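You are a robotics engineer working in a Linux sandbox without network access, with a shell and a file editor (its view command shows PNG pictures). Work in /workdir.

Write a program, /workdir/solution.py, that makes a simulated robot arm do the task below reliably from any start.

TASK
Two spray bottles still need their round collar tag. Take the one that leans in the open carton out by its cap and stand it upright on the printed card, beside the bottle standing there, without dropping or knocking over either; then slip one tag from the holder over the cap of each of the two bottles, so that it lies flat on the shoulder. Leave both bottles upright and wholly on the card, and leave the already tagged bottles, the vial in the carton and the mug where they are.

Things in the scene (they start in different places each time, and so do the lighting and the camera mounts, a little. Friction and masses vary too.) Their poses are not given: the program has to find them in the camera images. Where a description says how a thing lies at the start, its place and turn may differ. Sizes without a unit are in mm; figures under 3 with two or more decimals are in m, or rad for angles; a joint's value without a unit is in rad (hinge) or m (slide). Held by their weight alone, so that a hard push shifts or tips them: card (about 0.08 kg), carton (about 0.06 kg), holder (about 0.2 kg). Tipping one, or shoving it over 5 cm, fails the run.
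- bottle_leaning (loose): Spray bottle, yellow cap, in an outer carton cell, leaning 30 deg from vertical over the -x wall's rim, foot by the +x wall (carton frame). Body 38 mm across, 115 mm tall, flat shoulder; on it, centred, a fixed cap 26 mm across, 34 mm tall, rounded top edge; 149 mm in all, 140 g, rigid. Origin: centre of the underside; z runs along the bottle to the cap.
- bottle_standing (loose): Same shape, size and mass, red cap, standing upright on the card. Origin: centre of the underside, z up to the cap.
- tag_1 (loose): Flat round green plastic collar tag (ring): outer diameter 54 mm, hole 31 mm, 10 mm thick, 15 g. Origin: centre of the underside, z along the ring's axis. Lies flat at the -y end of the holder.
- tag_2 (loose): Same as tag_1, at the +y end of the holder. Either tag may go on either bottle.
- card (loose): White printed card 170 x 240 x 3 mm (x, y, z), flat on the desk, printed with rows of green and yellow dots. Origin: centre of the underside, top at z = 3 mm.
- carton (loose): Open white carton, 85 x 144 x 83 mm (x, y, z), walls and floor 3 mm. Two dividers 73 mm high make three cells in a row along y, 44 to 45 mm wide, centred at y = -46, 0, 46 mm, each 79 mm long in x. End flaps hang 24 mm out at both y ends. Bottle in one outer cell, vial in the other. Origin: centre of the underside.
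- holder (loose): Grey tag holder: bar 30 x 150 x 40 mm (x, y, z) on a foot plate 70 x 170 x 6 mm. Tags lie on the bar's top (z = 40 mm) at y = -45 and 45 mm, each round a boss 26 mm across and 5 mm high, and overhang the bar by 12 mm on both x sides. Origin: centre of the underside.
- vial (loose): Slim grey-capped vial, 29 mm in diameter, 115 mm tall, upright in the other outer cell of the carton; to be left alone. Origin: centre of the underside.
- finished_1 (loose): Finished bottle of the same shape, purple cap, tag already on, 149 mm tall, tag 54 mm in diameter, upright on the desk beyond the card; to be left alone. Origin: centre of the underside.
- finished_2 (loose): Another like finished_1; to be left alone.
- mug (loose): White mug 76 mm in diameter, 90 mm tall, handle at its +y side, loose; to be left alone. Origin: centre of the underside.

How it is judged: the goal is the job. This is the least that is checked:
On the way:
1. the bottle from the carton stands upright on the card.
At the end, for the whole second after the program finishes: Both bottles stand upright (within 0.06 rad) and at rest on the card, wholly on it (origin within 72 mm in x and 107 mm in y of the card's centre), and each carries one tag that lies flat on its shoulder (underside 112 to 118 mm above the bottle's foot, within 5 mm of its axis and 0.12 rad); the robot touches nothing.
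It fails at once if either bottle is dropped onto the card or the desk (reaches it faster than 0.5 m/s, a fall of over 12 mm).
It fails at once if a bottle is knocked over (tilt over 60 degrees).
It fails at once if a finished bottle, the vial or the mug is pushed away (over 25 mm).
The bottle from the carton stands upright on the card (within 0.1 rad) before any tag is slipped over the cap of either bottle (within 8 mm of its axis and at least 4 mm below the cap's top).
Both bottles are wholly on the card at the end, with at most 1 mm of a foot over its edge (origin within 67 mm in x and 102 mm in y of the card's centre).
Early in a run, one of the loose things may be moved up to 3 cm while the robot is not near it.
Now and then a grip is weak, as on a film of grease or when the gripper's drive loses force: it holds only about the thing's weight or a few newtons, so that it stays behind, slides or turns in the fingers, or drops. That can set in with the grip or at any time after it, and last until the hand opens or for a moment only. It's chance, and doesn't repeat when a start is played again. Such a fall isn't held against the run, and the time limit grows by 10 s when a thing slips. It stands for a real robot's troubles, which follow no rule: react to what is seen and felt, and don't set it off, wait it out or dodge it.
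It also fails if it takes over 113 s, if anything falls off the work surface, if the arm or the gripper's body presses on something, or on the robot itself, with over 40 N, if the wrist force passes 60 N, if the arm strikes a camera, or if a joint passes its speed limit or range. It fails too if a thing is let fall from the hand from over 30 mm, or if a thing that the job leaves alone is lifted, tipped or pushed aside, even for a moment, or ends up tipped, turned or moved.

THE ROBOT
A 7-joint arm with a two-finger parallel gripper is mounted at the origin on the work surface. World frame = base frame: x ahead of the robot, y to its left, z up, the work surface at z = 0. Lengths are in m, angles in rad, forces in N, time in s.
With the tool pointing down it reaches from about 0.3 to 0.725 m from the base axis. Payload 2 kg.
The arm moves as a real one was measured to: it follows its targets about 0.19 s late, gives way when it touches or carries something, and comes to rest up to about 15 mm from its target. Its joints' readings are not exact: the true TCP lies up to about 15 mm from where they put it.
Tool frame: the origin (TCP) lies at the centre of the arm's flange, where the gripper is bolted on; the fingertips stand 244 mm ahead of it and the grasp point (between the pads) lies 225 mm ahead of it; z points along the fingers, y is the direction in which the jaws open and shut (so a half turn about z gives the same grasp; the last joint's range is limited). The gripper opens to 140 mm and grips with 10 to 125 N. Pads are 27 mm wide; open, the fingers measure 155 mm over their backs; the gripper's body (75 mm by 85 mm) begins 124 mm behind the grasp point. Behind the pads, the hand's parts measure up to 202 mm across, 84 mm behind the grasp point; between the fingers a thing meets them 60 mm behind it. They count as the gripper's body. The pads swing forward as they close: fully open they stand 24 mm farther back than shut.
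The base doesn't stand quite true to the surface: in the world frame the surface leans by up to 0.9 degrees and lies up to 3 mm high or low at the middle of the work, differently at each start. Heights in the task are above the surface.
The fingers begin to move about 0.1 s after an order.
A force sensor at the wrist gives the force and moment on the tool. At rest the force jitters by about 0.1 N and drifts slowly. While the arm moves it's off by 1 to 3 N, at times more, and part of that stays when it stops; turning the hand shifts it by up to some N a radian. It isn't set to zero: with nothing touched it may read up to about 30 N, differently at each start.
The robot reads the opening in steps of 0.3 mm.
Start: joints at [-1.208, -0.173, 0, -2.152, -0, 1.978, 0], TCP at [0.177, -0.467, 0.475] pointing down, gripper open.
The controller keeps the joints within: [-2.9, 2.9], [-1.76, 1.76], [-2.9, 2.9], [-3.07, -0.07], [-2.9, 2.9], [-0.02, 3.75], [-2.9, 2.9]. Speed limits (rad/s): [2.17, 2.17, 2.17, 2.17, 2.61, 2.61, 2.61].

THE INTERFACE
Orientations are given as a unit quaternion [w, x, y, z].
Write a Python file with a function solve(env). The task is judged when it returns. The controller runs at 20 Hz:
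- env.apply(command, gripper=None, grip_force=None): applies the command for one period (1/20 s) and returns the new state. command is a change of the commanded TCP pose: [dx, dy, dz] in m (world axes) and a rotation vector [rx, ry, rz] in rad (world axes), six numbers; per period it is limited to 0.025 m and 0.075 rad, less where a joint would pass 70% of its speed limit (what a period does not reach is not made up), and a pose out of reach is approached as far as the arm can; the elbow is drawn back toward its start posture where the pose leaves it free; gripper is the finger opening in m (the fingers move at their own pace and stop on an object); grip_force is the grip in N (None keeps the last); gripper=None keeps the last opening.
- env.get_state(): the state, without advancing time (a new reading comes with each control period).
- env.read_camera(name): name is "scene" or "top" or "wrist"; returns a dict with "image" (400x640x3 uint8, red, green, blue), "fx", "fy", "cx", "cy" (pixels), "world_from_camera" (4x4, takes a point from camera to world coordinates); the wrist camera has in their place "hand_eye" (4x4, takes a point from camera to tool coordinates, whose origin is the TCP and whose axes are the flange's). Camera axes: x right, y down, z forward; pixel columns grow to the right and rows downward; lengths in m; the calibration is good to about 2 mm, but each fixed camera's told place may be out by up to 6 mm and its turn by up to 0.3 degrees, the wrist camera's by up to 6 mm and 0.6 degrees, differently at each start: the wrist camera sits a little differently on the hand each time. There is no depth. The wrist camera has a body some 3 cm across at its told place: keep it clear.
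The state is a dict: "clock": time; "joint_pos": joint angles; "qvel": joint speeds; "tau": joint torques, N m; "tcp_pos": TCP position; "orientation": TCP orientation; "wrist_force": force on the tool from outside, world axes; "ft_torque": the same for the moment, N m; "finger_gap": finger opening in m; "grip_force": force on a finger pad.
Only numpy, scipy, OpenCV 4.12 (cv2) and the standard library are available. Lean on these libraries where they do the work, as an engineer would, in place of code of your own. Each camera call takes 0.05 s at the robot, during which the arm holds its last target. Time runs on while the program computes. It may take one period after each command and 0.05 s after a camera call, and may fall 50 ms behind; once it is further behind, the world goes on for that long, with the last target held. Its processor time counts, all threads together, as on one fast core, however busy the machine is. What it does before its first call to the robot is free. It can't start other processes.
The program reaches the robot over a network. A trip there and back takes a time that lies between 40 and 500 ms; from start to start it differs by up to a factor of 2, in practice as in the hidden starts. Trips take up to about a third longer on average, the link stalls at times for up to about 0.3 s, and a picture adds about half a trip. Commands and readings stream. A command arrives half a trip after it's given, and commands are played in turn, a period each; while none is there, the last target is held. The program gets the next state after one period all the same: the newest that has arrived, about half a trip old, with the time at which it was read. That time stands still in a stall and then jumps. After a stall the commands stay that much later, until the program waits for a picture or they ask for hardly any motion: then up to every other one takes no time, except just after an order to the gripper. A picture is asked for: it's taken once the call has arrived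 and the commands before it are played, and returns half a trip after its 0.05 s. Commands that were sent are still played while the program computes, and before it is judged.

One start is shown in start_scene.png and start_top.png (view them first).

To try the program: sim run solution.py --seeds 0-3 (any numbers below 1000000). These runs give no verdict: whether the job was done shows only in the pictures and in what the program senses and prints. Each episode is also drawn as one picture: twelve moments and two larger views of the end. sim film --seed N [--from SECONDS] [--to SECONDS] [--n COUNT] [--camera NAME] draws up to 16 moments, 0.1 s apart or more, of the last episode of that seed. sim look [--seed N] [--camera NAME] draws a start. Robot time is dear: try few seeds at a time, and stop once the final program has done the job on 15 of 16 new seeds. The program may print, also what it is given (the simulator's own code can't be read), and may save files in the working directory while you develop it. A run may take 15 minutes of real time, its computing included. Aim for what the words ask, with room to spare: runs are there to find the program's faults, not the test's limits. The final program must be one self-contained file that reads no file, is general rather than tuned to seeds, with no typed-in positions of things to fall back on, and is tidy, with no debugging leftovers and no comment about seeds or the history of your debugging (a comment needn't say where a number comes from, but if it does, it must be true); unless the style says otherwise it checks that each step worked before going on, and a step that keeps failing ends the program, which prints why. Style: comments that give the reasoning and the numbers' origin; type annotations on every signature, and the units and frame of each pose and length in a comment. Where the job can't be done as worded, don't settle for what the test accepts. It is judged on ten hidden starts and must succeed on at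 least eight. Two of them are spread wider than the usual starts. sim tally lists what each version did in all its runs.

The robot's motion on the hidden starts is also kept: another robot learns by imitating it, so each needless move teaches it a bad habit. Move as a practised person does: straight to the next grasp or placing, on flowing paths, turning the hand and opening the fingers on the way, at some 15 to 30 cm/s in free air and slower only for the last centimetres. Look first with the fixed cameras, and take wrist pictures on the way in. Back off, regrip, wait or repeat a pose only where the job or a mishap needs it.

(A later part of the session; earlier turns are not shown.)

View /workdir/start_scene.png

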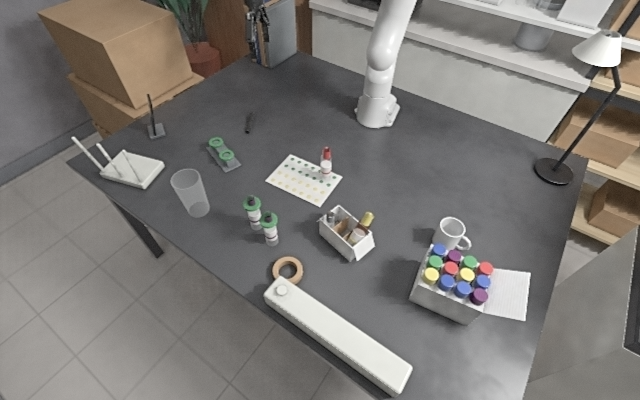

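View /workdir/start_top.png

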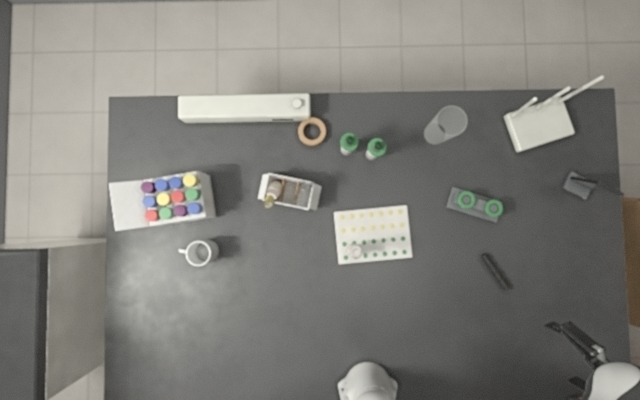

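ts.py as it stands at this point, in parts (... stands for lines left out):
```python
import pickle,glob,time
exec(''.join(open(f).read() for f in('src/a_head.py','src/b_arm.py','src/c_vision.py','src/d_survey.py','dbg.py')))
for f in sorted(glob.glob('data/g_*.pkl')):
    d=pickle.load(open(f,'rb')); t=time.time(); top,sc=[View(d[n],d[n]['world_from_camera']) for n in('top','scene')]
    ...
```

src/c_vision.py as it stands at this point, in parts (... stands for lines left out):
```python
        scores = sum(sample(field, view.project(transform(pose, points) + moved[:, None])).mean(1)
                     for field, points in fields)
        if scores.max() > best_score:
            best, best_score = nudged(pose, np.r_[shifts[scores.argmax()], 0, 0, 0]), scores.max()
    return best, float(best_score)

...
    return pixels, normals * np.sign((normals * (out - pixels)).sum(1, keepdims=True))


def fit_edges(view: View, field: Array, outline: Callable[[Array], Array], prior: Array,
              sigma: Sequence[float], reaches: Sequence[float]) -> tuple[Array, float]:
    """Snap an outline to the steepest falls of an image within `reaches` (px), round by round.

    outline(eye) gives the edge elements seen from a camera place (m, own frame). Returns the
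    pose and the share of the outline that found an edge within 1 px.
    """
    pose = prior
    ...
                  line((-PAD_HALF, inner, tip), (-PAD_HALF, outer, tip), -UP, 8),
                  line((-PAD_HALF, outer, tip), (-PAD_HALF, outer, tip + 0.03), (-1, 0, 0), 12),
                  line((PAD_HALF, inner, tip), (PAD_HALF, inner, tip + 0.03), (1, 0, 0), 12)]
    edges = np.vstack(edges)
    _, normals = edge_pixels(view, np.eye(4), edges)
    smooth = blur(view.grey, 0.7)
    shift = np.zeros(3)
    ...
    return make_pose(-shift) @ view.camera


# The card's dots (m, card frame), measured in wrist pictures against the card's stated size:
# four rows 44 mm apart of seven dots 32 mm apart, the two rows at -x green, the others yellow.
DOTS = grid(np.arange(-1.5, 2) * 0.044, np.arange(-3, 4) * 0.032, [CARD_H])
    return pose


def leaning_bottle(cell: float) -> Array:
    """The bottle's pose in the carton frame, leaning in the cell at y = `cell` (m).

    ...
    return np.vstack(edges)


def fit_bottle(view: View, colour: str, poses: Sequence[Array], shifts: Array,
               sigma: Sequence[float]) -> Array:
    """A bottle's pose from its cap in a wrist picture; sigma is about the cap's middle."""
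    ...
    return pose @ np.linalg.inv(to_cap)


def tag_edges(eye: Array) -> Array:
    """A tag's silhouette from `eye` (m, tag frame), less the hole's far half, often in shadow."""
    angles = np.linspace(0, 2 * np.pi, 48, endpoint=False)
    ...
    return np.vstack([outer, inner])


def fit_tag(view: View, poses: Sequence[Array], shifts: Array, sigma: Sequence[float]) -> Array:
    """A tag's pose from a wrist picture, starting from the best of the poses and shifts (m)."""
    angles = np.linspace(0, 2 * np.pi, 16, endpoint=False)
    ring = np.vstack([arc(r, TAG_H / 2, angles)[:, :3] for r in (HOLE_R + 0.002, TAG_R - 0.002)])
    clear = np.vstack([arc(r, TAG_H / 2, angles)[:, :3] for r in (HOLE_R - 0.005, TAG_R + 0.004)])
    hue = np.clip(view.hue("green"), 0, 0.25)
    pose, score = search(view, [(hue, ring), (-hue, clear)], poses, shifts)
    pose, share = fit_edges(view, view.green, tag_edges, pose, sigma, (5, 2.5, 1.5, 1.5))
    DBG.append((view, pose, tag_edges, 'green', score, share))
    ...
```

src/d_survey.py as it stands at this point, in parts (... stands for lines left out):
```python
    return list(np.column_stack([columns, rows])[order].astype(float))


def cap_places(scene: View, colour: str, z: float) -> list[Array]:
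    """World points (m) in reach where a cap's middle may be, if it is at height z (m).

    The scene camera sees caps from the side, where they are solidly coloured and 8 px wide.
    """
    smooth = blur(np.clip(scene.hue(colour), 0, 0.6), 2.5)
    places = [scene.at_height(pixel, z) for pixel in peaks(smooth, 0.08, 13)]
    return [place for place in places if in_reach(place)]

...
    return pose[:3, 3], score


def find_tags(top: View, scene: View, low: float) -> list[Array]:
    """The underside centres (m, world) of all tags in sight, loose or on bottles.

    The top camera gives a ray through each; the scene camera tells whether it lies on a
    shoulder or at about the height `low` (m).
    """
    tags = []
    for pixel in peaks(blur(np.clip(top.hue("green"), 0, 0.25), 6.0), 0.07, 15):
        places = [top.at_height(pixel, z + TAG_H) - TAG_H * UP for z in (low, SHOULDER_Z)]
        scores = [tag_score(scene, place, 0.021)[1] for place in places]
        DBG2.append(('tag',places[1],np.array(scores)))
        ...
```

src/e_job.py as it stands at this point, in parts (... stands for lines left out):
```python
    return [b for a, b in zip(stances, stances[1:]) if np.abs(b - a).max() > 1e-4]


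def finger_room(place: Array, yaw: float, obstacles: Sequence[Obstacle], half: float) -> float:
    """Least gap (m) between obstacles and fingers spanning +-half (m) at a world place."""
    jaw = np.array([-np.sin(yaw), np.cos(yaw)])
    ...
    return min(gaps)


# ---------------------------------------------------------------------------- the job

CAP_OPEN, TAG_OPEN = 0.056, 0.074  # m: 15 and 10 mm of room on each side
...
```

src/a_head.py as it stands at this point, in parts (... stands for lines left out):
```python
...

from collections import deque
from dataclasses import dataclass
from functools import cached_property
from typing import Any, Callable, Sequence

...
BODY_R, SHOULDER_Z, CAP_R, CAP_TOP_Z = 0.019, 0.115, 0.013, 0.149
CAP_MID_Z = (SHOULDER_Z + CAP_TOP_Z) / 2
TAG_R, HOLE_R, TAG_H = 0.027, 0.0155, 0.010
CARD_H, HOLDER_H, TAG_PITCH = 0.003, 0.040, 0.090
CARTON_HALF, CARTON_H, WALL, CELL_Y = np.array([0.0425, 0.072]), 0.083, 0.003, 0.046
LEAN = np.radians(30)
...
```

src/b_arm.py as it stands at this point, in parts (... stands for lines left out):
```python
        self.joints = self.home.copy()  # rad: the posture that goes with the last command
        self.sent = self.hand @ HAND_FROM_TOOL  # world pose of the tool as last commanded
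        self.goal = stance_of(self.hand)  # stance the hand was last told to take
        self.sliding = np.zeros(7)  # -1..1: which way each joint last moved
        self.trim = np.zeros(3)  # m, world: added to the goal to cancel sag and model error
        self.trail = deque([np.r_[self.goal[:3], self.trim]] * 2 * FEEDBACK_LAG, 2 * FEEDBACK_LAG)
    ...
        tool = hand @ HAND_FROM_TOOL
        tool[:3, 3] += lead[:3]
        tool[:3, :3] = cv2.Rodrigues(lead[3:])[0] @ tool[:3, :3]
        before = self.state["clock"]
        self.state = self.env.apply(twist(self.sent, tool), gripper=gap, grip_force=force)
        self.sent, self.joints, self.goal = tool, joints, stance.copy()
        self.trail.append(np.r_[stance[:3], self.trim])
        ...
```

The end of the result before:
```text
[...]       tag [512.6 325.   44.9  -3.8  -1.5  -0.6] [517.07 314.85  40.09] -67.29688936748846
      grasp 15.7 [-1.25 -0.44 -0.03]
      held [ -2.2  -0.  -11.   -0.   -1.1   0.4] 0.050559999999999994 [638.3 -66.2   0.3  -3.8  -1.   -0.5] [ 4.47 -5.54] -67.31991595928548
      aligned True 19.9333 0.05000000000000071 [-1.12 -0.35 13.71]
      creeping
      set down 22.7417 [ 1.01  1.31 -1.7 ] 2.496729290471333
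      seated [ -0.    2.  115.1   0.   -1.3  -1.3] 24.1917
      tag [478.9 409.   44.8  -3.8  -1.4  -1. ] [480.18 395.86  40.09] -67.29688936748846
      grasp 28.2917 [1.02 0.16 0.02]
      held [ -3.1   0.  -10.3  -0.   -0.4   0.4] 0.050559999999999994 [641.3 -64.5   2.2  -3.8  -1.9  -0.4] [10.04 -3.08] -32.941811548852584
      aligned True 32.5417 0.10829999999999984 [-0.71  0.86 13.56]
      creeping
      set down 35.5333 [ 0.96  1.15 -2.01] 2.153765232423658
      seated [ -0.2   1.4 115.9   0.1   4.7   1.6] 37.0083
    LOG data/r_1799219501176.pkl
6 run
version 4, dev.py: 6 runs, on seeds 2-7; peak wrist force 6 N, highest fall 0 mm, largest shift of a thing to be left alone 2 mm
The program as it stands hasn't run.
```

```bash
cd /workdir; python3 - <<'E'
s=open('src/c_vision.py').read()
# edge-based exhaustive search, shared by the pad calibration and the cap fit
s=s.replace('''def fit_edges(''','''def search_edges(view: View, field: Array, outline: Callable[[Array], Array],
                 poses: Sequence[Array], shifts: Array, signed: bool = True) -> Array:
    """The pose and shift (m, own axes) at which the image falls most across an outline.

    outline(eye) gives the edge elements seen from a camera place (m, own frame). Unless
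    `signed`, a rise counts as well. The square root keeps a few glints from ruling.
    """
    best, best_score = poses[0], -np.inf
    for pose in poses:
        edges = outline(view.eye_in(pose))
        _, normals = edge_pixels(view, pose, edges)
        pixels = view.project(transform(pose, edges[:, :3] + shifts[:, None]))
        fall = sample(field, pixels - normals) - sample(field, pixels + normals)
        scores = (np.sqrt(np.abs(fall)) * (np.sign(fall) if signed else 1)).mean(1)
        if scores.max() > best_score:
            best, best_score = pose @ make_pose(shifts[scores.argmax()]), scores.max()
    return best


def fit_edges(''',1)
s=s.replace('''    outline(eye) gives the edge elements seen from a camera place (m, own frame). Returns the
    pose and the share of the outline that found an edge within 1 px.''','''    Returns the pose and the share of the outline that found an edge within 1 px.''')
a=s.index("    edges = np.vstack(edges)\n    _, normals"); b=s.index("# The card's dots")
s=s[:a]+'''    pads, smooth = np.eye(4), blur(view.grey, 0.7)
    for half, step in ((0.0105, 0.0015), (0.0015, 0.0003)):  # the pads may be lighter or darker
        pads = search_edges(view, smooth, lambda eye: np.vstack(edges), [pads],
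                            grid(*[spread(half, step)] * 3), signed=False)
    return np.linalg.inv(pads) @ view.camera


'''+s[b:]
a=s.index("def leaning_bottle"); b=s.index("def tag_edges")
s=s[:a]+'''def leaning_bottle(cell: float, lean: float = LEAN) -> Array:
    """The bottle's pose in the carton frame, in the cell at y = `cell` (m), leaning to -x (rad).

    Its foot's low edge is on the floor, and its side lies on the inner edge of the -x rim.
    """
    low_edge = -CARTON_HALF[0] + WALL + (CARTON_H - WALL) * np.tan(lean)
    return make_pose((low_edge + BODY_R * np.cos(lean), cell, WALL + BODY_R * np.sin(lean)),
                     pitch=-lean)


BOTTLE_FROM_CAP = make_pose(CAP_MID_Z * UP)  # the cap frame is the bottle's, moved to mid-cap
CAP_FROM_BOTTLE = np.linalg.inv(BOTTLE_FROM_CAP)


def cap_edges(eye: Array) -> Array:
    """The outline of the cap's coloured outer wall as seen from `eye` (m, cap frame).

    In the pictures the cap has no lid, and from within some 35 degrees of its axis the inside
    looks pale, so that the near half of the top edge bounds the colour too.
    """
    top = CAP_TOP_Z - CAP_MID_Z
    facing, distance = np.arctan2(eye[1], eye[0]), np.hypot(eye[0], eye[1])
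    half = np.arccos(CAP_R / max(distance, 1.5 * CAP_R))
    near = facing + np.linspace(-0.8, 0.8, 24) * half
    edges = [arc(CAP_R, -top, near, -1), arc(CAP_R, top, near + np.pi, 1)]
    if np.arctan2(distance, eye[2] - top) < np.radians(35):
        edges.append(arc(CAP_R, top, near, 1))
        edges[1] = arc(CAP_R, top, near + np.pi)
    for angle in (facing - half, facing + half):
        radial = np.array([np.cos(angle), np.sin(angle), 0])
        edges.append(line(CAP_R * radial - top * UP, CAP_R * radial + top * UP, radial, 12))
    return np.vstack(edges)


def fit_bottle(view: View, colour: str, poses: Sequence[Array], shifts: Array,
               sigma: Sequence[float]) -> Array:
    """A bottle's pose from its cap in a wrist picture; shifts and sigma are in the cap frame."""
    field = getattr(view, colour)
    cap = search_edges(view, field, cap_edges, [pose @ BOTTLE_FROM_CAP for pose in poses], shifts)
    cap, share = fit_edges(view, field, cap_edges, cap, sigma, (3, 2.5, 1.5))
    eye = view.eye_in(cap)
    wall = arc(CAP_R, 0, np.arctan2(eye[1], eye[0]) + np.linspace(-0.8, 0.8, 9))[:, :3]
    tint = np.median(sample(view.hue(colour), view.project(transform(cap, wall))))
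    DBG.append((view, cap, cap_edges, colour, tint, share))
    if tint < 0.05 or share < 0.4:
        raise StepFailed(f"the {colour} cap is not where it should be")
    return cap @ CAP_FROM_BOTTLE


'''+s[b:]
s=s.replace("        edges = [arc(CAP_R, -top, near, -1), arc(CAP_R, top, near + np.pi, 1)]","XX")
s=s.replace('''    edges = [arc(CAP_R, -top, near, -1), arc(CAP_R, top, near + np.pi, 1)]
    if np.arctan2(distance, eye[2] - top) < np.radians(35):
        edges.append(arc(CAP_R, top, near, 1))
        edges[1] = arc(CAP_R, top, near + np.pi)
''','''    edges = [arc(CAP_R, -top, near, -1)]
    if np.arctan2(distance, eye[2] - top) < np.radians(35):
        edges += [arc(CAP_R, top, near, 1), arc(CAP_R, top, near + np.pi)]
    else:
        edges.append(arc(CAP_R, top, near + np.pi if eye[2] > top else near, 1))
''')
s=s.replace("def fit_tag(view: View, poses: Sequence[Array], shifts: Array,","def fit_tag(view: View, guess: Array, shifts: Array,").replace("starting from the best of the poses and shifts (m).","starting from a guess at the best of the shifts (m).").replace("(-hue, clear)], poses, shifts)","(-hue, clear)], [guess], shifts)")
s=s.replace("nudged(pose, np.r_[shifts[scores.argmax()], 0, 0, 0]), scores.max()","pose @ make_pose(shifts[scores.argmax()]), scores.max()")
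open('src/c_vision.py','w').write(s)

s=open('src/d_survey.py').read()
s=s.replace("low: float)","heights: Sequence[float])").replace("for z in (low, SHOULDER_Z)]","for z in heights]").replace("""tells whether it lies on a
    shoulder or at about the height `low` (m).""","""tells at which of the heights
    (m) it lies.""")
s=s.replace("DBG2=[]",'''

def find_stray_bottle(top: View, scene: View, carton: Array) -> Array:
    """The world pose of the yellow-capped bottle after a slip: upright, leaning or lying."""
    guesses = []
    for cap in cap_places(scene, "yellow", CAP_MID_Z)[:2]:
        guesses.append(make_pose(cap) @ CAP_FROM_BOTTLE)
        if np.all(np.abs(transform(np.linalg.inv(carton), cap)[:2]) < CARTON_HALF + 0.025):
            guesses += [make_pose(cap, stance_of(carton)[3], pitch) @ CAP_FROM_BOTTLE
                        for pitch in (-LEAN, LEAN)]
    for cap in cap_places(top, "yellow", BODY_R)[:3]:
        guesses += [make_pose(cap, yaw, np.pi / 2) @ CAP_FROM_BOTTLE for yaw in spread(np.pi, 0.08)]
    # Along the axis the pictures show a yellow cap, brown glass, a white label and glass again.
    cap, glass, label = (np.outer(heights, UP) for heights in (
        (0.124, 0.132, 0.14), (0.008, 0.016, 0.092, 0.099, 0.106), (0.03, 0.055, 0.068)))
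    scores = np.zeros(len(guesses))
    for view in (top, scene):
        fields = [(np.clip(view.hue("yellow"), 0, 0.2), cap),
                  (np.clip(view.hue("red"), 0, 0.15), glass),
                  (0.05 * np.clip(view.grey / np.median(view.grey) - 1, 0, 1), label)]
        shifts = grid(*[spread(0.008 if view is top else 0.016, 0.004)] * 3)
        scores += [search(view, fields, [guess], shifts)[1] for guess in guesses]
    DBG2.append(('stray',np.sort(scores)[::-1][:4]))
    if not guesses or scores.max() < 0.3:
        raise StepFailed("the yellow-capped bottle is out of sight")
    return guesses[int(scores.argmax())]
DBG2=[]''')
s=s.replace('''def cap_places(scene: View,''','''def cap_places(view: View,''').replace("blur(np.clip(scene.hue(colour), 0, 0.6), 2.5)","blur(np.clip(view.hue(colour), 0, 0.6), 2.5)").replace("[scene.at_height(pixel, z) for pixel in peaks(smooth","[view.at_height(pixel, z) for pixel in peaks(smooth").replace("The scene camera sees caps from the side, where they are solidly coloured and 8 px wide.","Caps show their colour only from the side; in the fixed cameras they are some 8 px wide.")
open('src/d_survey.py','w').write(s)

s=open('src/e_job.py').read()
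a=s.index('# ---------------------------------------------------------------------------- the job')
s=s[:a]+'''# ---------------------------------------------------------------------------- the job

CAP_OPEN, TAG_OPEN = 0.056, 0.074  # m: 15 and 10 mm of room on each side
CAP_GRIP, TAG_GRIP = 60.0, 40.0  # N: far more than weight and sway need; the things are rigid
LOOK_FROM = 0.07  # m short of a grasp, where the wrist picture is taken
OVERTRAVEL = 0.005  # m beyond the expected touch: 2 mm for measuring error, 3 mm to feel it
ON_CARD = np.array([0.064, 0.099])  # m, card frame: a foot this far out is 2 mm inside the edge
TRIES = 4  # failures of one step that end the program


class Job:
    """What is known of the scene, and the steps that change it."""

    card: Array  # world pose
    carton: Array  # world pose
    cell: float  # y of the bottle's cell: m, carton frame
    feet: dict[str, Array]  # the bottles standing on the card, by cap colour: m, card frame
    finished: list[Array]  # tags of the finished bottles: m, world
    loose: list[Array]  # tags still to be used, the next one first: m, world
    holder: Array  # world pose, x along the bar
    wrist_mount: Array  # the wrist camera's pose in the hand frame
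    held: Array  # pose in the hand frame of whatever was gripped last

    def __init__(self, env: Any) -> None:
        self.arm = Arm(env)
        self.stray: Array | None = None  # world pose of a bottle to be fetched after a mishap
        self.failures = 0  # of the step under way

    # ------------------------------------------------------------------ looking

    def fixed_view(self, name: str) -> View:
        """A picture from the scene or top camera."""
        shot, _ = self.arm.picture(name)
        return View(shot, shot["world_from_camera"])

    def wrist_view(self) -> tuple[View, Array]:
        """A wrist picture, placed in the world by the joint readings, and the hand's pose then."""
        shot, hand = self.arm.picture("wrist")
        return View(shot, hand @ self.wrist_mount), hand

    def look_first(self) -> None:
        """Find everything with the fixed cameras, and the wrist camera's place on the hand."""
        top, scene = self.fixed_view("top"), self.fixed_view("scene")
        self.wrist_mount = calibrate_wrist(self.arm.picture("wrist")[0], self.arm.gap)
        self.card, red_foot = find_card(top, scene)
        self.carton, self.cell = find_carton(top, scene)
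        self.feet = {"red": self.on_card(red_foot)}
        tags = find_tags(top, scene, (HOLDER_H, SHOULDER_Z))
        self.finished = [tag for tag in tags if tag[2] > 2 * HOLDER_H]
        low = [tag for tag in tags if tag[2] < 2 * HOLDER_H and in_reach(tag)]
        pairs = [pair for pair in combinations(low, 2)
                 if abs(np.linalg.norm(pair[0] - pair[1]) - TAG_PITCH) < 0.015]
        if not pairs:
            raise StepFailed("no pair of tags is in sight")
        self.loose = sorted(pairs[0], key=lambda tag: np.linalg.norm(tag - self.card[:3, 3]))
        along = self.loose[1] - self.loose[0]
        self.holder = make_pose(self.loose[0] + along / 2, np.arctan2(along[1], along[0]))

    def look_again(self) -> None:
        """Follow up to 3 cm of movement of the card, bottles and tags in a scene picture."""
        scene = self.fixed_view("scene")
        was = self.bottle("red")[:3, 3] + CAP_MID_Z * UP
        caps = [cap for cap in cap_places(scene, "red", was[2]) if np.linalg.norm(cap - was) < 0.05]
        card, score = search_card(scene, self.card, 0.042, 0.1)
        if score > 0.06:
            self.card = card
        self.feet["red"] = self.on_card(caps[0] if caps else was)
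        for tags in (self.finished, self.loose):
            found = [tag_score(scene, tag, 0.039) for tag in tags]
            tags[:] = [new if score > 0.1 else old for old, (new, score) in zip(tags, found)]

    def on_card(self, point: Array) -> Array:
        """The point of the card's top (m, card frame) under a world point."""
        return np.r_[transform(np.linalg.inv(self.card), point)[:2], CARD_H]

    def bottle(self, colour: str) -> Array:
        """World pose of a bottle that stands on the card."""
        return self.card @ make_pose(self.feet[colour])

    def measure_foot(self, view: View, colour: str, guess: Array, window: float) -> None:
        """Find an upright bottle within `window` (m) of a guess (m, card frame).

        The card must have been fitted in the same view: that fixes the cap's height and tilt.
        """
        pose = fit_bottle(view, colour, [self.card @ make_pose(guess)],
                          grid(*[spread(window, 0.0015)] * 2),
                          (0.005, 0.005, 0.0003, 0.002, 0.002, 0.01))
        self.feet[colour] = self.on_card(transform(pose, CAP_MID_Z * UP))
        print('  foot',colour,self.feet[colour]*1e3,guess*1e3,fmt(self.card),np.round(DBG[-1][-2:],2))  #DEV

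    def bottles(self, but: str = "") -> list[Obstacle]:
        """All upright bottles as obstacles, as wide as their tags, except the named one."""
        places = self.finished + [self.bottle(c)[:3, 3] for c in self.feet if c != but]
        return [Obstacle(place[:2], TAG_R, CARD_H + CAP_TOP_Z) for place in places]

    def obstacles(self) -> list[Obstacle]:
        """Everything that a move may have to pass over."""
        cells = [transform(self.carton, (0, y, 0))[:2] for y in (self.cell, -self.cell)]
        return [*self.bottles(), Obstacle(cells[0], 0.05, CARTON_H),
                Obstacle(cells[1], 0.05, WALL + VIAL_H),
                *(Obstacle(tag[:2], 0.045, HOLDER_H + TAG_H) for tag in self.loose)]

    # ------------------------------------------------------------------ shared moves

    def arch(self, start: Array, end: Array, hang: float) -> list[tuple[Array, float]]:
        """Legs at free-air speed over all obstacles; `hang` (m) as for route()."""
        return [(stance, FAST) for stance in route(start, end, self.obstacles(), hang)]

    def look_at(self, grasp: Array, gap: float) -> View:
        """Come in towards a grasp stance, opening to `gap` (m), and take a picture on the way."""
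        way = self.arch(self.arm.goal, backed(grasp, LOOK_FROM + 0.03), tip_reach(0))
        self.arm.move([*way, (backed(grasp, LOOK_FROM + 0.012), NEAR),
                       (backed(grasp, LOOK_FROM), 0.07)], gap)
        return self.wrist_view()[0]

    def close_in(self, grasp: Array, force: float) -> None:
        """Line up with a grasp stance, move in along the fingers and shut them with `force` (N)."""
        arm = self.arm
        free = arm.state["wrist_force"]
        path = arm.plan([(backed(grasp, 0.045), NEAR), (backed(grasp, 0.012), NEAR), (grasp, SLOW)])
        if not arm.follow(path, stop=lambda: np.linalg.norm(arm.state["wrist_force"] - free) > 12):
            arm.move([(backed(arm.goal, LOOK_FROM), NEAR)])
            raise StepFailed("the hand met something on the way in")
        arm.hold(lambda: np.linalg.norm(arm.off_path()) < 0.002, 1.0)
        print('  grasp',arm.state['clock'],arm.off_path()*1e3)  #DEV
        arm.set_fingers(0.0, force, 0.2)

    def holds(self, width: float) -> bool:
        """Whether the fingers are shut on a thing of the width (m); gripping, they read 3 mm less."""
        return self.arm.ordered_gap == 0 and width - 0.008 < self.arm.gap < width + 0.004

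    def carry(self, path: Array, width: float) -> None:
        """Move with a thing of the width (m) in the fingers; they shut further if it is lost."""
        if not self.arm.follow(path, stop=lambda: self.arm.gap < width - 0.008):
            raise StepFailed("it slipped out of the fingers")

    def set_down(self, path: Array, width: float) -> None:
        """Lower a load on a path that ends OVERTRAVEL past its seat, until it is felt to rest."""
        arm = self.arm
        seat, free = path[-1, 2] + OVERTRAVEL, arm.state["wrist_force"][2]

        def stopped(force: float) -> bool:
            return arm.state["wrist_force"][2] - free > force or not self.holds(width)

        # In slow moves the force is off by about 1 N; in contact the arm gives 1 mm per N.
        clear = path[:, 2] > seat + 0.005
        if arm.follow(path[clear], stop=lambda: stopped(5)):
            arm.follow(path[~clear], steer=False, stop=lambda: stopped(5))
        arm.hold(lambda: stopped(1.5) and arm.hand[2, 3] < seat + 0.006, 0.7, steer=False)
        if not stopped(1.0):
            print('  creeping')  #DEV
            arm.follow(arm.plan([(raised(arm.goal, -0.02), 0.015)]), steer=False,
                       stop=lambda: stopped(2))
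        print('  set down',arm.state['clock'],(arm.hand[:3,3]-np.r_[path[-1,:2],seat])*1e3,round(arm.state['wrist_force'][2]-free,1))  #DEV
        if not self.holds(width):
            raise StepFailed("it slipped out of the fingers")
        if not stopped(1.0):
            raise StepFailed("it was not felt to come to rest")
        if arm.hand[2, 3] > seat + 0.022:  # a tag caught on the cap's top is 34 mm too high
            raise StepFailed("it met something on the way down")

    def let_go(self, gap: float, rise: float) -> View:
        """Open to `gap` (m), draw back by `rise` (m) and take a picture from there."""
        arm = self.arm
        arm.set_fingers(gap, None, 0.2)
        arm.move([(backed(arm.goal, 0.03), NEAR), (backed(arm.goal, rise), 0.2)])
        return self.wrist_view()[0]

    def survey(self) -> tuple[View, View]:
        """After a mishap: draw the hand towards the base, out of the fixed cameras' way, and look."""
        arm = self.arm
        clear = raised(arm.goal, max(0.23 - arm.goal[2], 0))
        parked = np.r_[0.33 * clear[:2] / np.linalg.norm(clear[:2]), 0.26, clear[3], 0, 0]
        arm.move([(clear, 0.2), (parked, FAST)], TAG_OPEN)
        return self.fixed_view("top"), self.fixed_view("scene")

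    # ------------------------------------------------------------------ the bottle

    def cap_grasp(self, bottle: Array) -> Array:
        """The stance for gripping a bottle's cap, as nearly along its axis as the arm can.

        The jaws are level, and the hand leans the way the bottle does, by 45 degrees at most.
        """
        axis, now = bottle[:3, 2], self.arm.goal[3]
        tilt = np.arccos(np.clip(axis[2], -1, 1))
        heading = np.arctan2(axis[1], axis[0]) if tilt > 0.1 else now + np.pi
        options = []
        for turn, side in ((0, 1), (np.pi, -1), (-np.pi, -1), (2 * np.pi, 1), (-2 * np.pi, 1)):
            for lean in np.linspace(min(tilt, np.pi / 4), max(tilt - 1.2, 0), 6):
                # Pads at an angle to the cap reach further with their corners, which must stay
                # 5 mm above the shoulder and 4 mm above whatever a lying bottle lies on.
                off = tilt - lean
                z = SHOULDER_Z + 0.005 + tip_reach(0) * np.cos(off) + PAD_HALF * np.sin(off)
                grasp = np.r_[transform(bottle, z * UP), heading + turn, side * lean, 0]
                lowest = grasp[2] - tip_reach(0) * np.cos(lean) - PAD_HALF * np.sin(lean)
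                grasp[2] += max(bottle[2, 3] - BODY_R + 0.004 - lowest, 0)
                # Held at a large angle, the bottle hides the card unless the camera is on its side.
                hidden = side < 0 and off > 0.6
                options.append((off + 0.15 * abs(grasp[3] - now) + hidden, grasp))
        for _, grasp in sorted(options, key=lambda option: option[0]):
            if self.arm.can_reach([backed(grasp, LOOK_FROM), grasp]):
                return grasp
        raise StepFailed("the bottle is out of reach")

    def grip_bottle(self, colour: str) -> None:
        """Grip the cap of the bottle in the carton, or of the stray one."""
        if self.stray is None:
            view = self.look_at(self.cap_grasp(self.carton @ leaning_bottle(self.cell)), CAP_OPEN)
            self.carton = fit_carton(view, self.carton)
            bottle = fit_bottle(view, colour, [self.carton @ leaning_bottle(self.cell)],
                                grid(*[spread(0.008, 0.001)] * 2),
                                (0.004, 0.004, 0.001, 0.03, 0.02, 0.01))
            print('  cap',fmt(self.carton),fmt(np.linalg.inv(self.carton)@bottle@BOTTLE_FROM_CAP),np.round(DBG[-1][-2:],2))  #DEV
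        else:
            view = self.look_at(self.cap_grasp(self.stray), CAP_OPEN)
            cap = self.stray @ BOTTLE_FROM_CAP
            level = grid(spread(0.033, 0.0015), spread(0.033, 0.0015)) @ cap[:3, :3]
            bottle = fit_bottle(view, colour, [self.stray], level, (0.008,) * 3 + (0.1, 0.1, 0.01))
            print('  stray',fmt(self.stray@BOTTLE_FROM_CAP),fmt(bottle@BOTTLE_FROM_CAP),np.round(DBG[-1][-2:],2))  #DEV
        grasp = self.cap_grasp(bottle)
        self.close_in(grasp, CAP_GRIP)
        self.feet.pop(colour, None)
        # The pads square the bottle up to the jaws; what is left is its pitch between them.
        cap = np.linalg.inv(pose_of(grasp)) @ bottle @ BOTTLE_FROM_CAP
        pitch = np.arctan2(cap[0, 2], cap[2, 2])
        self.held = make_pose(cap[:3, 3] * [1, 0, 1], pitch=pitch) @ CAP_FROM_BOTTLE

    def choose_spot(self, other: str, yaw: float) -> Array:
        """A place (m, card frame) beside the other bottle, for a hand at that yaw."""
        spots = grid(*(spread(half - 0.019, 0.005) for half in ON_CARD), [CARD_H])
        places = transform(self.card, spots)
        apart = np.linalg.norm(spots - self.feet[other], axis=1)
        # 90 mm leaves the open fingers 17 mm from the other bottle's tag, however they are turned.
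        cost = np.abs(apart - 0.09) + 5 * np.maximum(0.09 - apart, 0)
        for tag in self.finished:
            cost += 5 * np.maximum(0.11 - np.linalg.norm(places[:, :2] - tag[:2], axis=1), 0)
        # Side by side across the hand, the wrist camera sees the other cap past the fingers.
        ahead = (self.bottle(other)[:3, 3] - places) @ [np.cos(yaw), np.sin(yaw), 0]
        cost += 0.5 * np.abs(ahead + 0.01)
        # Other things being equal: a short way, and the middle of the card.
        cost += 0.15 * np.linalg.norm(places - self.arm.goal[:3], axis=1)
        return spots[(cost + 0.25 * np.linalg.norm(spots, axis=1)).argmin()]

    def measure_held_bottle(self, view: View, hand: Array, colour: str) -> None:
        """See how the bottle sits in the fingers: a weak grip lets it swing or slide down."""
        cap = hand @ self.held @ BOTTLE_FROM_CAP
        poses = [cap @ make_pose(pitch=pitch) @ CAP_FROM_BOTTLE for pitch in spread(0.6, 0.06)]
        shifts = grid(spread(0.006, 0.001), [0], np.arange(-0.024, 0.005, 0.004))
        bottle = fit_bottle(view, colour, poses, shifts, (0.003, 0.001, 0.003, 0.01, 0.04, 0.01))
        self.held = np.linalg.inv(hand) @ bottle
        print('  held',fmt(self.held@BOTTLE_FROM_CAP),np.round(DBG[-1][-2:],2))  #DEV

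    def stand_bottle(self, colour: str) -> None:
        """Take a bottle by its cap, stand it on the card and see that it stands there."""
        arm, lift = self.arm, []
        other = "red" if colour == "yellow" else "yellow"
        if not self.holds(2 * CAP_R):
            self.grip_bottle(colour)
            if self.stray is None:
                self.look_again()  # costs little: the fingers are still shutting
            axis = (pose_of(arm.goal) @ self.held)[:3, 2]
            # Between the bottle's axis and the vertical, it rubs neither the rim nor the far wall.
            # A lying bottle goes up until its foot can swing down over the other bottles.
            out = 0.065 * UP + 0.04 * axis if axis[2] > 0.7 else 0.28 * UP
            lift = [(raised(arm.goal, 0.015), NEAR), (arm.goal + np.r_[out, 0, 0, 0], 0.2)]
        start = lift[-1][0] if lift else arm.goal

        def above(height: float) -> Array:
            return holding(self.card @ make_pose(spot + height * UP), yaw, self.held)

        for yaw in start[3] + np.array(sorted(spread(2 * np.pi, 0.3), key=abs)):
            spot = self.choose_spot(other, yaw)
            if arm.can_reach([start, above(0.06), above(0)]):
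                break
        else:
            raise StepFailed("the arm cannot hold the bottle upright over the card")
        way = self.arch(start, above(0.06), -self.held[2, 3] if lift and axis[2] > 0.7 else CAP_TOP_Z)
        self.carry(arm.plan([*lift, *way, (above(0.035), 0.1)]), 2 * CAP_R)

        view, hand = self.wrist_view()
        self.measure_held_bottle(view, hand, colour)
        rough, self.card = self.card, fit_card(view, self.card, 0.056)
        offset = self.card[:3, 3] - rough[:3, 3]
        if np.linalg.norm(offset) < 0.03:  # between fixed cameras and arm, so it holds for the tags
            for tags in (self.finished, self.loose):
                tags[:] = [tag + offset for tag in tags]
        self.measure_foot(view, other, self.feet[other], 0.036)
        if np.linalg.norm(spot - self.feet[other]) < 0.08:
            spot = self.choose_spot(other, yaw)
        self.set_down(arm.plan([(above(0.02), 0.08), (above(-OVERTRAVEL), SLOW)]), 2 * CAP_R)

        view = self.let_go(CAP_OPEN, 0.06)
        self.card = fit_card(view, self.card, 0.014)
        self.measure_foot(view, colour, spot, 0.018)

    def recover_bottle(self, colour: str) -> bool:
        """Find a bottle that got away; True if it has come to stand well on the card."""
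        if self.holds(2 * CAP_R) or self.arm.ordered_gap > 0 and self.failures == 1 and self.stray is None and self.near(self.carton):
            return False
        if colour == "red":
            raise StepFailed("the red-capped bottle could not be moved further onto the card")
        self.stray = find_stray_bottle(*self.survey(), self.carton)
        print('  found',fmt(self.stray@BOTTLE_FROM_CAP),DBG2[-1])  #DEV
        foot = self.on_card(self.stray[:3, 3])
        if self.stray[2, 2] < 0.99 or np.any(np.abs(foot[:2]) > ON_CARD):
            return False
        view = self.look_at(self.cap_grasp(self.stray), CAP_OPEN)
        self.card = fit_card(view, self.card, 0.056)
        self.measure_foot(view, colour, foot, 0.036)
        return np.linalg.norm(self.feet[colour] - self.feet["red"]) > 0.07

    def near(self, thing: Array) -> bool:
        """Whether the hand is within 0.15 m, across the desk, of a thing's world pose."""
        return np.linalg.norm(self.arm.hand[:2, 3] - thing[:2, 3]) < 0.15

    # ------------------------------------------------------------------ the tags

    def slip_yaw(self, colour: str, start: float) -> tuple[float, float]:
        """The hand's yaw for tagging a bottle, near the yaw `start`, and a cost in rad."""
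        foot = self.bottle(colour)[:3, 3]
        dots = transform(self.card, DOTS) - foot
        dots = dots[np.linalg.norm(dots, axis=1) > 0.028]  # the bottle hides the nearest
        yaws = start + spread(np.pi, 0.1)
        yaws = yaws[wrist_allows(foot, yaws)]
        # Only dots on the camera's side of the bottle are sure not to be behind tag or fingers.
        in_sight = np.sum(dots[:, :2] @ [np.cos(yaws), np.sin(yaws)] < 0.005, axis=0)
        room = finger_room(foot, yaws, self.bottles(but=colour), TAG_OPEN / 2 + PAD_THICK)
        cost = (np.abs(yaws - start) + 0.5 * np.maximum(10 - in_sight, 0)
                + 100 * np.maximum(0.015 - room, 0))
        return yaws[cost.argmin()], cost.min()

    def pick_yaw(self, tag: Array, colours: Sequence[str]) -> float:
        """The hand's yaw for taking a tag (m, world), which also suits the bottles still to do."""
        if np.all(np.abs(transform(np.linalg.inv(self.holder), tag)[:2]) < (0.1, 0.05)):
            # Jaws across the bar; beyond 20 degrees of skew a pad's corner would touch it.
            skews = np.tile(spread(0.34, 0.17), 3)
            yaws = stance_of(self.holder)[3] + np.repeat([-np.pi, 0, np.pi], 5) + skews
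        else:
            yaws = self.arm.goal[3] + spread(np.pi, 0.2)
            skews = 0 * yaws
        # The fingers' links, level with the bottles' caps, are up to 0.18 m wide at this opening.
        others = [b for b in self.bottles() if np.linalg.norm(b.centre - tag[:2]) > TAG_R]
        cost = (np.abs(yaws - self.arm.goal[3]) + 2 * np.abs(skews)
                + 100 * np.maximum(0.025 - finger_room(tag, yaws, others, 0.09), 0)
                + [sum(self.slip_yaw(colour, yaw)[1] for colour in colours) for yaw in yaws])
        return yaws[np.where(wrist_allows(tag, yaws), cost, np.inf).argmin()]

    def grip_tag(self, colours: Sequence[str]) -> None:
        """Grip the next loose tag: on the holder, or wherever it has fallen."""
        guess = self.card.copy()  # tags lie parallel to the card
        guess[:3, 3] = self.loose[0]
        guess[2, 3] = max(guess[2, 3], HOLDER_H)
        yaw = self.pick_yaw(self.loose[0], colours)
        view = self.look_at(holding(guess, yaw, make_pose(-0.007 * UP)), TAG_OPEN)
        tilt = 0.1 if self.failures else 0.01  # rad
        tag = fit_tag(view, guess, grid(*[spread(0.045, 0.003)] * 2, (-0.04, -0.02, 0)),
                      (0.01, 0.01, 0.02, tilt, tilt, 0.01))
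        print('  tag',fmt(tag),self.loose[0]*1e3,np.degrees(yaw),np.round(DBG[-1][-2:],2))  #DEV
        self.loose[0] = guess[:3, 3] = tag[:3, 3]
        # The fingertips reach 10 mm below a raised tag, and stay 3 mm above the desk or card.
        height = transform(np.linalg.inv(self.card), tag[:3, 3])[2]
        below = 0.01 if height > HOLDER_H / 2 else -0.003
        self.held = make_pose((below - tip_reach(2 * TAG_R)) * UP)
        self.close_in(holding(guess, yaw, self.held), TAG_GRIP)

    def check_tag(self, view: View, colour: str) -> None:
        """See that a tag lies flat on the bottle's shoulder; one that hangs is to be used next."""
        self.card = fit_card(view, self.card, 0.028)
        shoulder = self.bottle(colour) @ make_pose(SHOULDER_Z * UP)
        tag = fit_tag(view, shoulder, grid(*[spread(0.012, 0.002)] * 2, (0, 0.012, 0.024, 0.036)),
                      (0.005, 0.005, 0.02, 0.05, 0.05, 0.01))
        off = np.linalg.inv(shoulder) @ tag
        print('  seated',fmt(off),self.arm.state['clock'],np.round(DBG[-1][-2:],2))  #DEV
        if abs(off[2, 3]) > 0.006 or off[2, 2] < np.cos(0.25):  # measured to 2 mm and 0.1 rad
            raise StepFailed(f"the tag hangs {off[2, 3] * 1000:.0f} mm above the shoulder")

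    def tag_bottle(self, colours: Sequence[str]) -> None:
        """Slip a tag over the first of the bottles still to do, and see that it lies flat."""
        arm, colour = self.arm, colours[0]
        again = self.holds(2 * TAG_R)
        if not again:
            self.grip_tag(colours)
        yaw, _ = self.slip_yaw(colour, arm.goal[3])

        def at(z: float) -> Array:
            """The stance with the tag's underside on the bottle's axis at z (m, bottle frame)."""
            return holding(self.bottle(colour) @ make_pose(z * UP), yaw, self.held)

        # After a failure, look from high enough to see the cap past the tag and measure it anew.
        hover = CAP_TOP_Z + (0.09 if self.failures else 0.042)
        lifted = raised(arm.goal, 0.04 if self.loose[0][2] > 2 * HOLDER_H or again else 0.025)
        self.carry(arm.plan([(raised(arm.goal, 0.007), SLOW), (lifted, 0.2),
                             *self.arch(lifted, at(hover + 0.023), tip_reach(0)),
                             (at(hover), 0.08)]), 2 * TAG_R)

        view, hand = self.wrist_view()
        tag = fit_tag(view, hand @ self.held, grid(spread(0.012, 0.001), [0], spread(0.012, 0.006)),
                      (0.005, 0.001, 0.006, 0.01, 0.03, 0.01))
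        self.held = np.linalg.inv(hand) @ tag
        self.card = fit_card(view, self.card, 0.028)
        print('  held',fmt(self.held),np.round(DBG[-1][-2:],2),fmt(self.card),np.degrees(yaw))  #DEV
        if self.failures:
            self.measure_foot(view, colour, self.feet[colour], 0.015)
        path = arm.plan([(at(CAP_TOP_Z + 0.028), SLOW), (at(SHOULDER_Z - OVERTRAVEL), 0.04)])
        # The hole leaves 2.5 mm all round: go on past the cap's top only when well within that.
        entry = at(CAP_TOP_Z + 0.004)
        self.carry(path[path[:, 2] > entry[2]], 2 * TAG_R)
        t0=arm.state['clock']  #DEV
        arm.hold(lambda: np.linalg.norm(arm.hand[:2, 3] - entry[:2]) < 0.0015, 2.0)
        print('  aligned',t0,round(arm.state['clock']-t0,2),(arm.hand[:3,3]-entry[:3])*1e3)  #DEV
        self.set_down(path[path[:, 2] <= entry[2]], 2 * TAG_R)
        self.check_tag(self.let_go(TAG_OPEN, 0.075), colour)
        del self.loose[0]

    def recover_tag(self, colour: str) -> bool:
        """Find a tag that got away; True if it has fallen into place on the bottle."""
        arm = self.arm
        if self.holds(2 * TAG_R):
            return False
        if self.failures == 1 and np.linalg.norm(arm.hand[:2, 3] - self.loose[0][:2]) < 0.05:
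            return False  # most likely it stayed behind, and the wrist camera will find it there
        tags = find_tags(*self.survey(), (0, HOLDER_H, SHOULDER_Z))
        print('  tags',tags)  #DEV
        foot = self.bottle(colour)[:3, 3]
        on_it = [t for t in tags if t[2] > 2 * HOLDER_H and np.linalg.norm((t - foot)[:2]) < 0.04]
        low = [tag for tag in tags if tag[2] < 2 * HOLDER_H and in_reach(tag)]
        if not on_it + low:
            raise StepFailed("no loose tag is in sight")
        self.loose = sorted(low, key=lambda tag: np.linalg.norm(tag - foot))
        if not on_it:
            return False
        self.loose.insert(0, foot + CAP_MID_Z * UP)
        yaw, _ = self.slip_yaw(colour, arm.goal[3])
        self.check_tag(self.look_at(np.r_[foot + CAP_TOP_Z * UP, yaw, 0, 0], TAG_OPEN), colour)
        del self.loose[0]
        return True

    # ------------------------------------------------------------------ the whole

    def attempt(self, name: str, step: Callable[[], None], recover: Callable[[], bool]) -> None:
        """Run a step until it works. After a failure `recover` looks, and may find it done."""
        self.failures = 0
        while True:
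            try:
                if not (self.failures and self.recovers(recover)):
                    step()
                return
            except StepFailed as failure:
                self.failures += 1
                if self.failures == TRIES:
                    raise StepFailed(f"{name} failed {TRIES} times; {failure}") from None
                print(f"{name}: {failure}; trying again.")

    def recovers(self, recover):
        return recover()

    def run(self) -> None:
        """Do the whole job."""
        self.attempt("Finding the things", self.look_first, lambda: False)
        self.attempt("Standing the bottle", partial(self.stand_bottle, "yellow"),
                     partial(self.recover_bottle, "yellow"))
        for colour in ("yellow", "red"):  # either may have been pushed to the card's edge
            if np.any(np.abs(self.feet[colour][:2]) > ON_CARD + 0.002):
                self.stray = self.bottle(colour)
                self.attempt(f"Moving the {colour}-capped bottle in", partial(self.stand_bottle, colour),
                             partial(self.recover_bottle, colour))
        # The far bottle first, so that the second tag does not pass over the first.
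        colours = sorted(self.feet, key=lambda c: -np.linalg.norm(self.bottle(c)[:3, 3] - self.loose[0]))
        while colours:
            self.attempt(f"Tagging the {colours[0]}-capped bottle", partial(self.tag_bottle, colours),
                         partial(self.recover_tag, colours[0]))
            del colours[0]


def solve(env: Any) -> None:
    """Run the job; if a step keeps failing, say why and stop."""
    try:
        Job(env).run()
    except StepFailed as failure:
        print(f"Stopped: {failure}.")
    else:
        print("Both bottles stand on the card, each with a tag flat on its shoulder.")
'''
a=s.index('def finger_room'); b=s.index('# ---------------------------------------------------------------------------- the job')
s=s[:a]+'''def finger_room(place: Array, yaws: Array, obstacles: Sequence[Obstacle], half: float) -> Array:
    """For each yaw, the least gap (m) from obstacles to fingers spanning +-half (m) at a place."""
    jaws = np.column_stack([-np.sin(yaws), np.cos(yaws)])
    room = np.ones(len(yaws))
    for thing in obstacles:
        offset = thing.centre - place[:2]
        nearest = np.clip(jaws @ offset, -half, half)[:, None] * jaws
        room = np.minimum(room, np.linalg.norm(offset - nearest, axis=1) - thing.radius - PAD_HALF)
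    return room


def wrist_allows(place: Array, yaws: Array) -> Array:
    """Which yaws an upright hand can have at a world place (m).

    The last joint stands at about the place's bearing less the yaw, and ends at +-2.9 rad.
    """
    return np.abs(yaws - np.arctan2(place[1], place[0])) < 2.5


'''+s[b:]
open('src/e_job.py','w').write(s)

s=open('src/a_head.py').read()
s=s.replace("from functools import cached_property","from functools import cached_property, partial\nfrom itertools import combinations").replace("CARD_H, HOLDER_H, TAG_PITCH = 0.003, 0.040, 0.090","CARD_H, HOLDER_H, TAG_PITCH, VIAL_H = 0.003, 0.040, 0.090, 0.115")
open('src/a_head.py','w').write(s)
s=open('src/b_arm.py').read()
s=s.replace("        self.sliding = np.zeros(7)","        self.ordered_gap = self.gap  # m: the opening last asked for\n        self.sliding = np.zeros(7)")
s=s.replace("        before = self.state[\"clock\"]\n        self.state = self.env.apply","        if gap is not None:\n            self.ordered_gap = gap\n        before = self.state[\"clock\"]\n        self.state = self.env.apply")
open('src/b_arm.py','w').write(s)
E
cat > c.py <<'E'
exec(open('lib.py').read())
for f,L,C in logs():
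    cams=[l for l in L if l[0]=='c']; k=0
    X=calibrate_wrist([l for l in cams if l[1]=='wrist'][0][2],.14); print(f,X[:3,3]*1e3)
    for n,shot,cam,a,r in C:
        if n=='fit_bottle':
            v=View(shot,cam); t=time.time()
            if k==1:
                cap=a[1][0]@BOTTLE_FROM_CAP
                p=fit_bottle(v,a[0],[cap@make_pose(pitch=q)@CAP_FROM_BOTTLE for q in spread(.6,.06)],grid(spread(0.006, 0.001), [0], np.arange(-0.024, 0.005, 0.004)),(0.003, 0.001, 0.003, 0.01, 0.04, 0.01))
                print('    held vs nominal',fmt(np.linalg.inv(cap)@p@BOTTLE_FROM_CAP))
            else: p=fit_bottle(v,*a)
            print('  ',k,a[0],fmt(np.linalg.inv(r@BOTTLE_FROM_CAP)@p@BOTTLE_FROM_CAP),np.round(DBG[-1][-2:],2),round(time.time()-t,2)); k+=1
E
OMP_NUM_THREADS=1 python3 c.py
```

```text
data/r_1799219411668.pkl [-79.73  15.14 201.4 ]
   0 yellow [ 0.   0.  -0.1 -0.  -0.   0.1] [0.1  0.75] 0.05
    held vs nominal [-0.6 -0.2 -4.2 -0.   0.4 -0.4]
   1 yellow [ 0.2 -0.  -0.4  0.   0.   0. ] [0.18 0.6 ] 0.05
   2 red [-0.1  0.   0.   0.  -0.  -0. ] [0.11 0.72] 0.08
   3 yellow [ 0. -0.  0. -0. -0. -0.] [0.15 0.72] 0.03
   4 red [ 0. -0.  0. -0.  0.  0.] [0.09 0.59] 0.03
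data/r_1799219412828.pkl [-79.13  15.14 207.69]
   0 yellow [-0.   0.   0.1 -0.  -0.   0.1] [0.17 0.78] 0.04
    held vs nominal [ 2.8 -0.4 -9.   0.  -0.  -0. ]
   1 yellow [ 0.4  0.  -1.1 -0.   0.2 -0.2] [0.14 0.67] 0.07
   2 red [-0. -0.  0.  0. -0. -0.] [0.28 0.62] 0.07
   3 yellow [-0. -0.  0.  0.  0. -0.] [0.15 0.81] 0.04
   4 red [-0.  0. -0. -0.  0. -0.] [0.59 0.78] 0.03
data/r_1799219422885.pkl [-76.74  13.04 207.09]
   0 yellow [ 0.  -0.  -0.  -0.   0.1  0.2] [0.11 0.57] 0.04
    held vs nominal [ 1.2 -1.  -3.5 -0.  -0.3 -0.3]
   1 yellow [ 0. -0. -0.  0.  0.  0.] [0.19 0.73] 0.08
   2 red [ 0. -0. -0. -0. -0.  0.] [0.26 0.64] 0.07
   3 yellow [-0.  0. -0. -0. -0.  0.] [0.16 0.79] 0.03
   4 red [ 0. -0.  0. -0. -0.  0.] [0.22 0.77] 0.02
data/r_1799219423073.pkl [-85.44  13.93 203.79]
   0 yellow [ 0.   0.  -0.1  0.   0.  -0.1] [0.17 0.65] 0.02
    held vs nominal [ 0.5 -0.6 -3.5 -0.   0.4 -0.7]
   1 yellow [ 0.3 -0.  -0.7 -0.   0.1 -0.2] [0.26 0.6 ] 0.04
   2 red [-0.  0.  0. -0.  0.  0.] [0.6  0.83] 0.05
   3 yellow [ 0. -0. -0.  0. -0. -0.] [0.21 0.81] 0.02
   4 red [-0. -0. -0. -0.  0.  0.] [0.53 0.79] 0.02
data/r_1799219501176.pkl [-80.93  16.33 201.09]
   0 yellow [-0. -0.  0.  0.  0. -0.] [0.17 0.7 ] 0.02
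    held vs nominal [-0.4 -0.2 -7.7 -0.   0.4 -0.2]
   1 yellow [ 0.6 -0.  -1.6  0.   0.4 -0.3] [0.24 0.62] 0.05
   2 red [ 0. -0. -0.  0. -0. -0.] [0.29 0.85] 0.06
   3 yellow [ 0. -0.  0. -0.  0. -0.] [0.19 0.72] 0.02
   4 red [-0.  0.  0. -0. -0.  0.] [0.27 0.82] 0.02
data/r_1799219502429.pkl [-81.23  13.34 198.7 ]
   0 yellow [-0.   0.   0.   0.  -0.1 -0.2] [0.17 0.79] 0.02
    held vs nominal [ 1.2 -0.4 -6.  -0.   0.7 -0.3]
   1 yellow [ 0.6 -0.1 -1.5 -0.   0.5  0. ] [0.27 0.61] 0.05
   2 red [ 0. -0. -0. -0. -0.  0.] [0.58 0.93] 0.06
   3 yellow [ 0.  0. -0.  0. -0. -0.] [0.23 0.84] 0.02
   4 red [ 0.  0.  0.  0.  0. -0.] [0.55 0.92] 0.02
```

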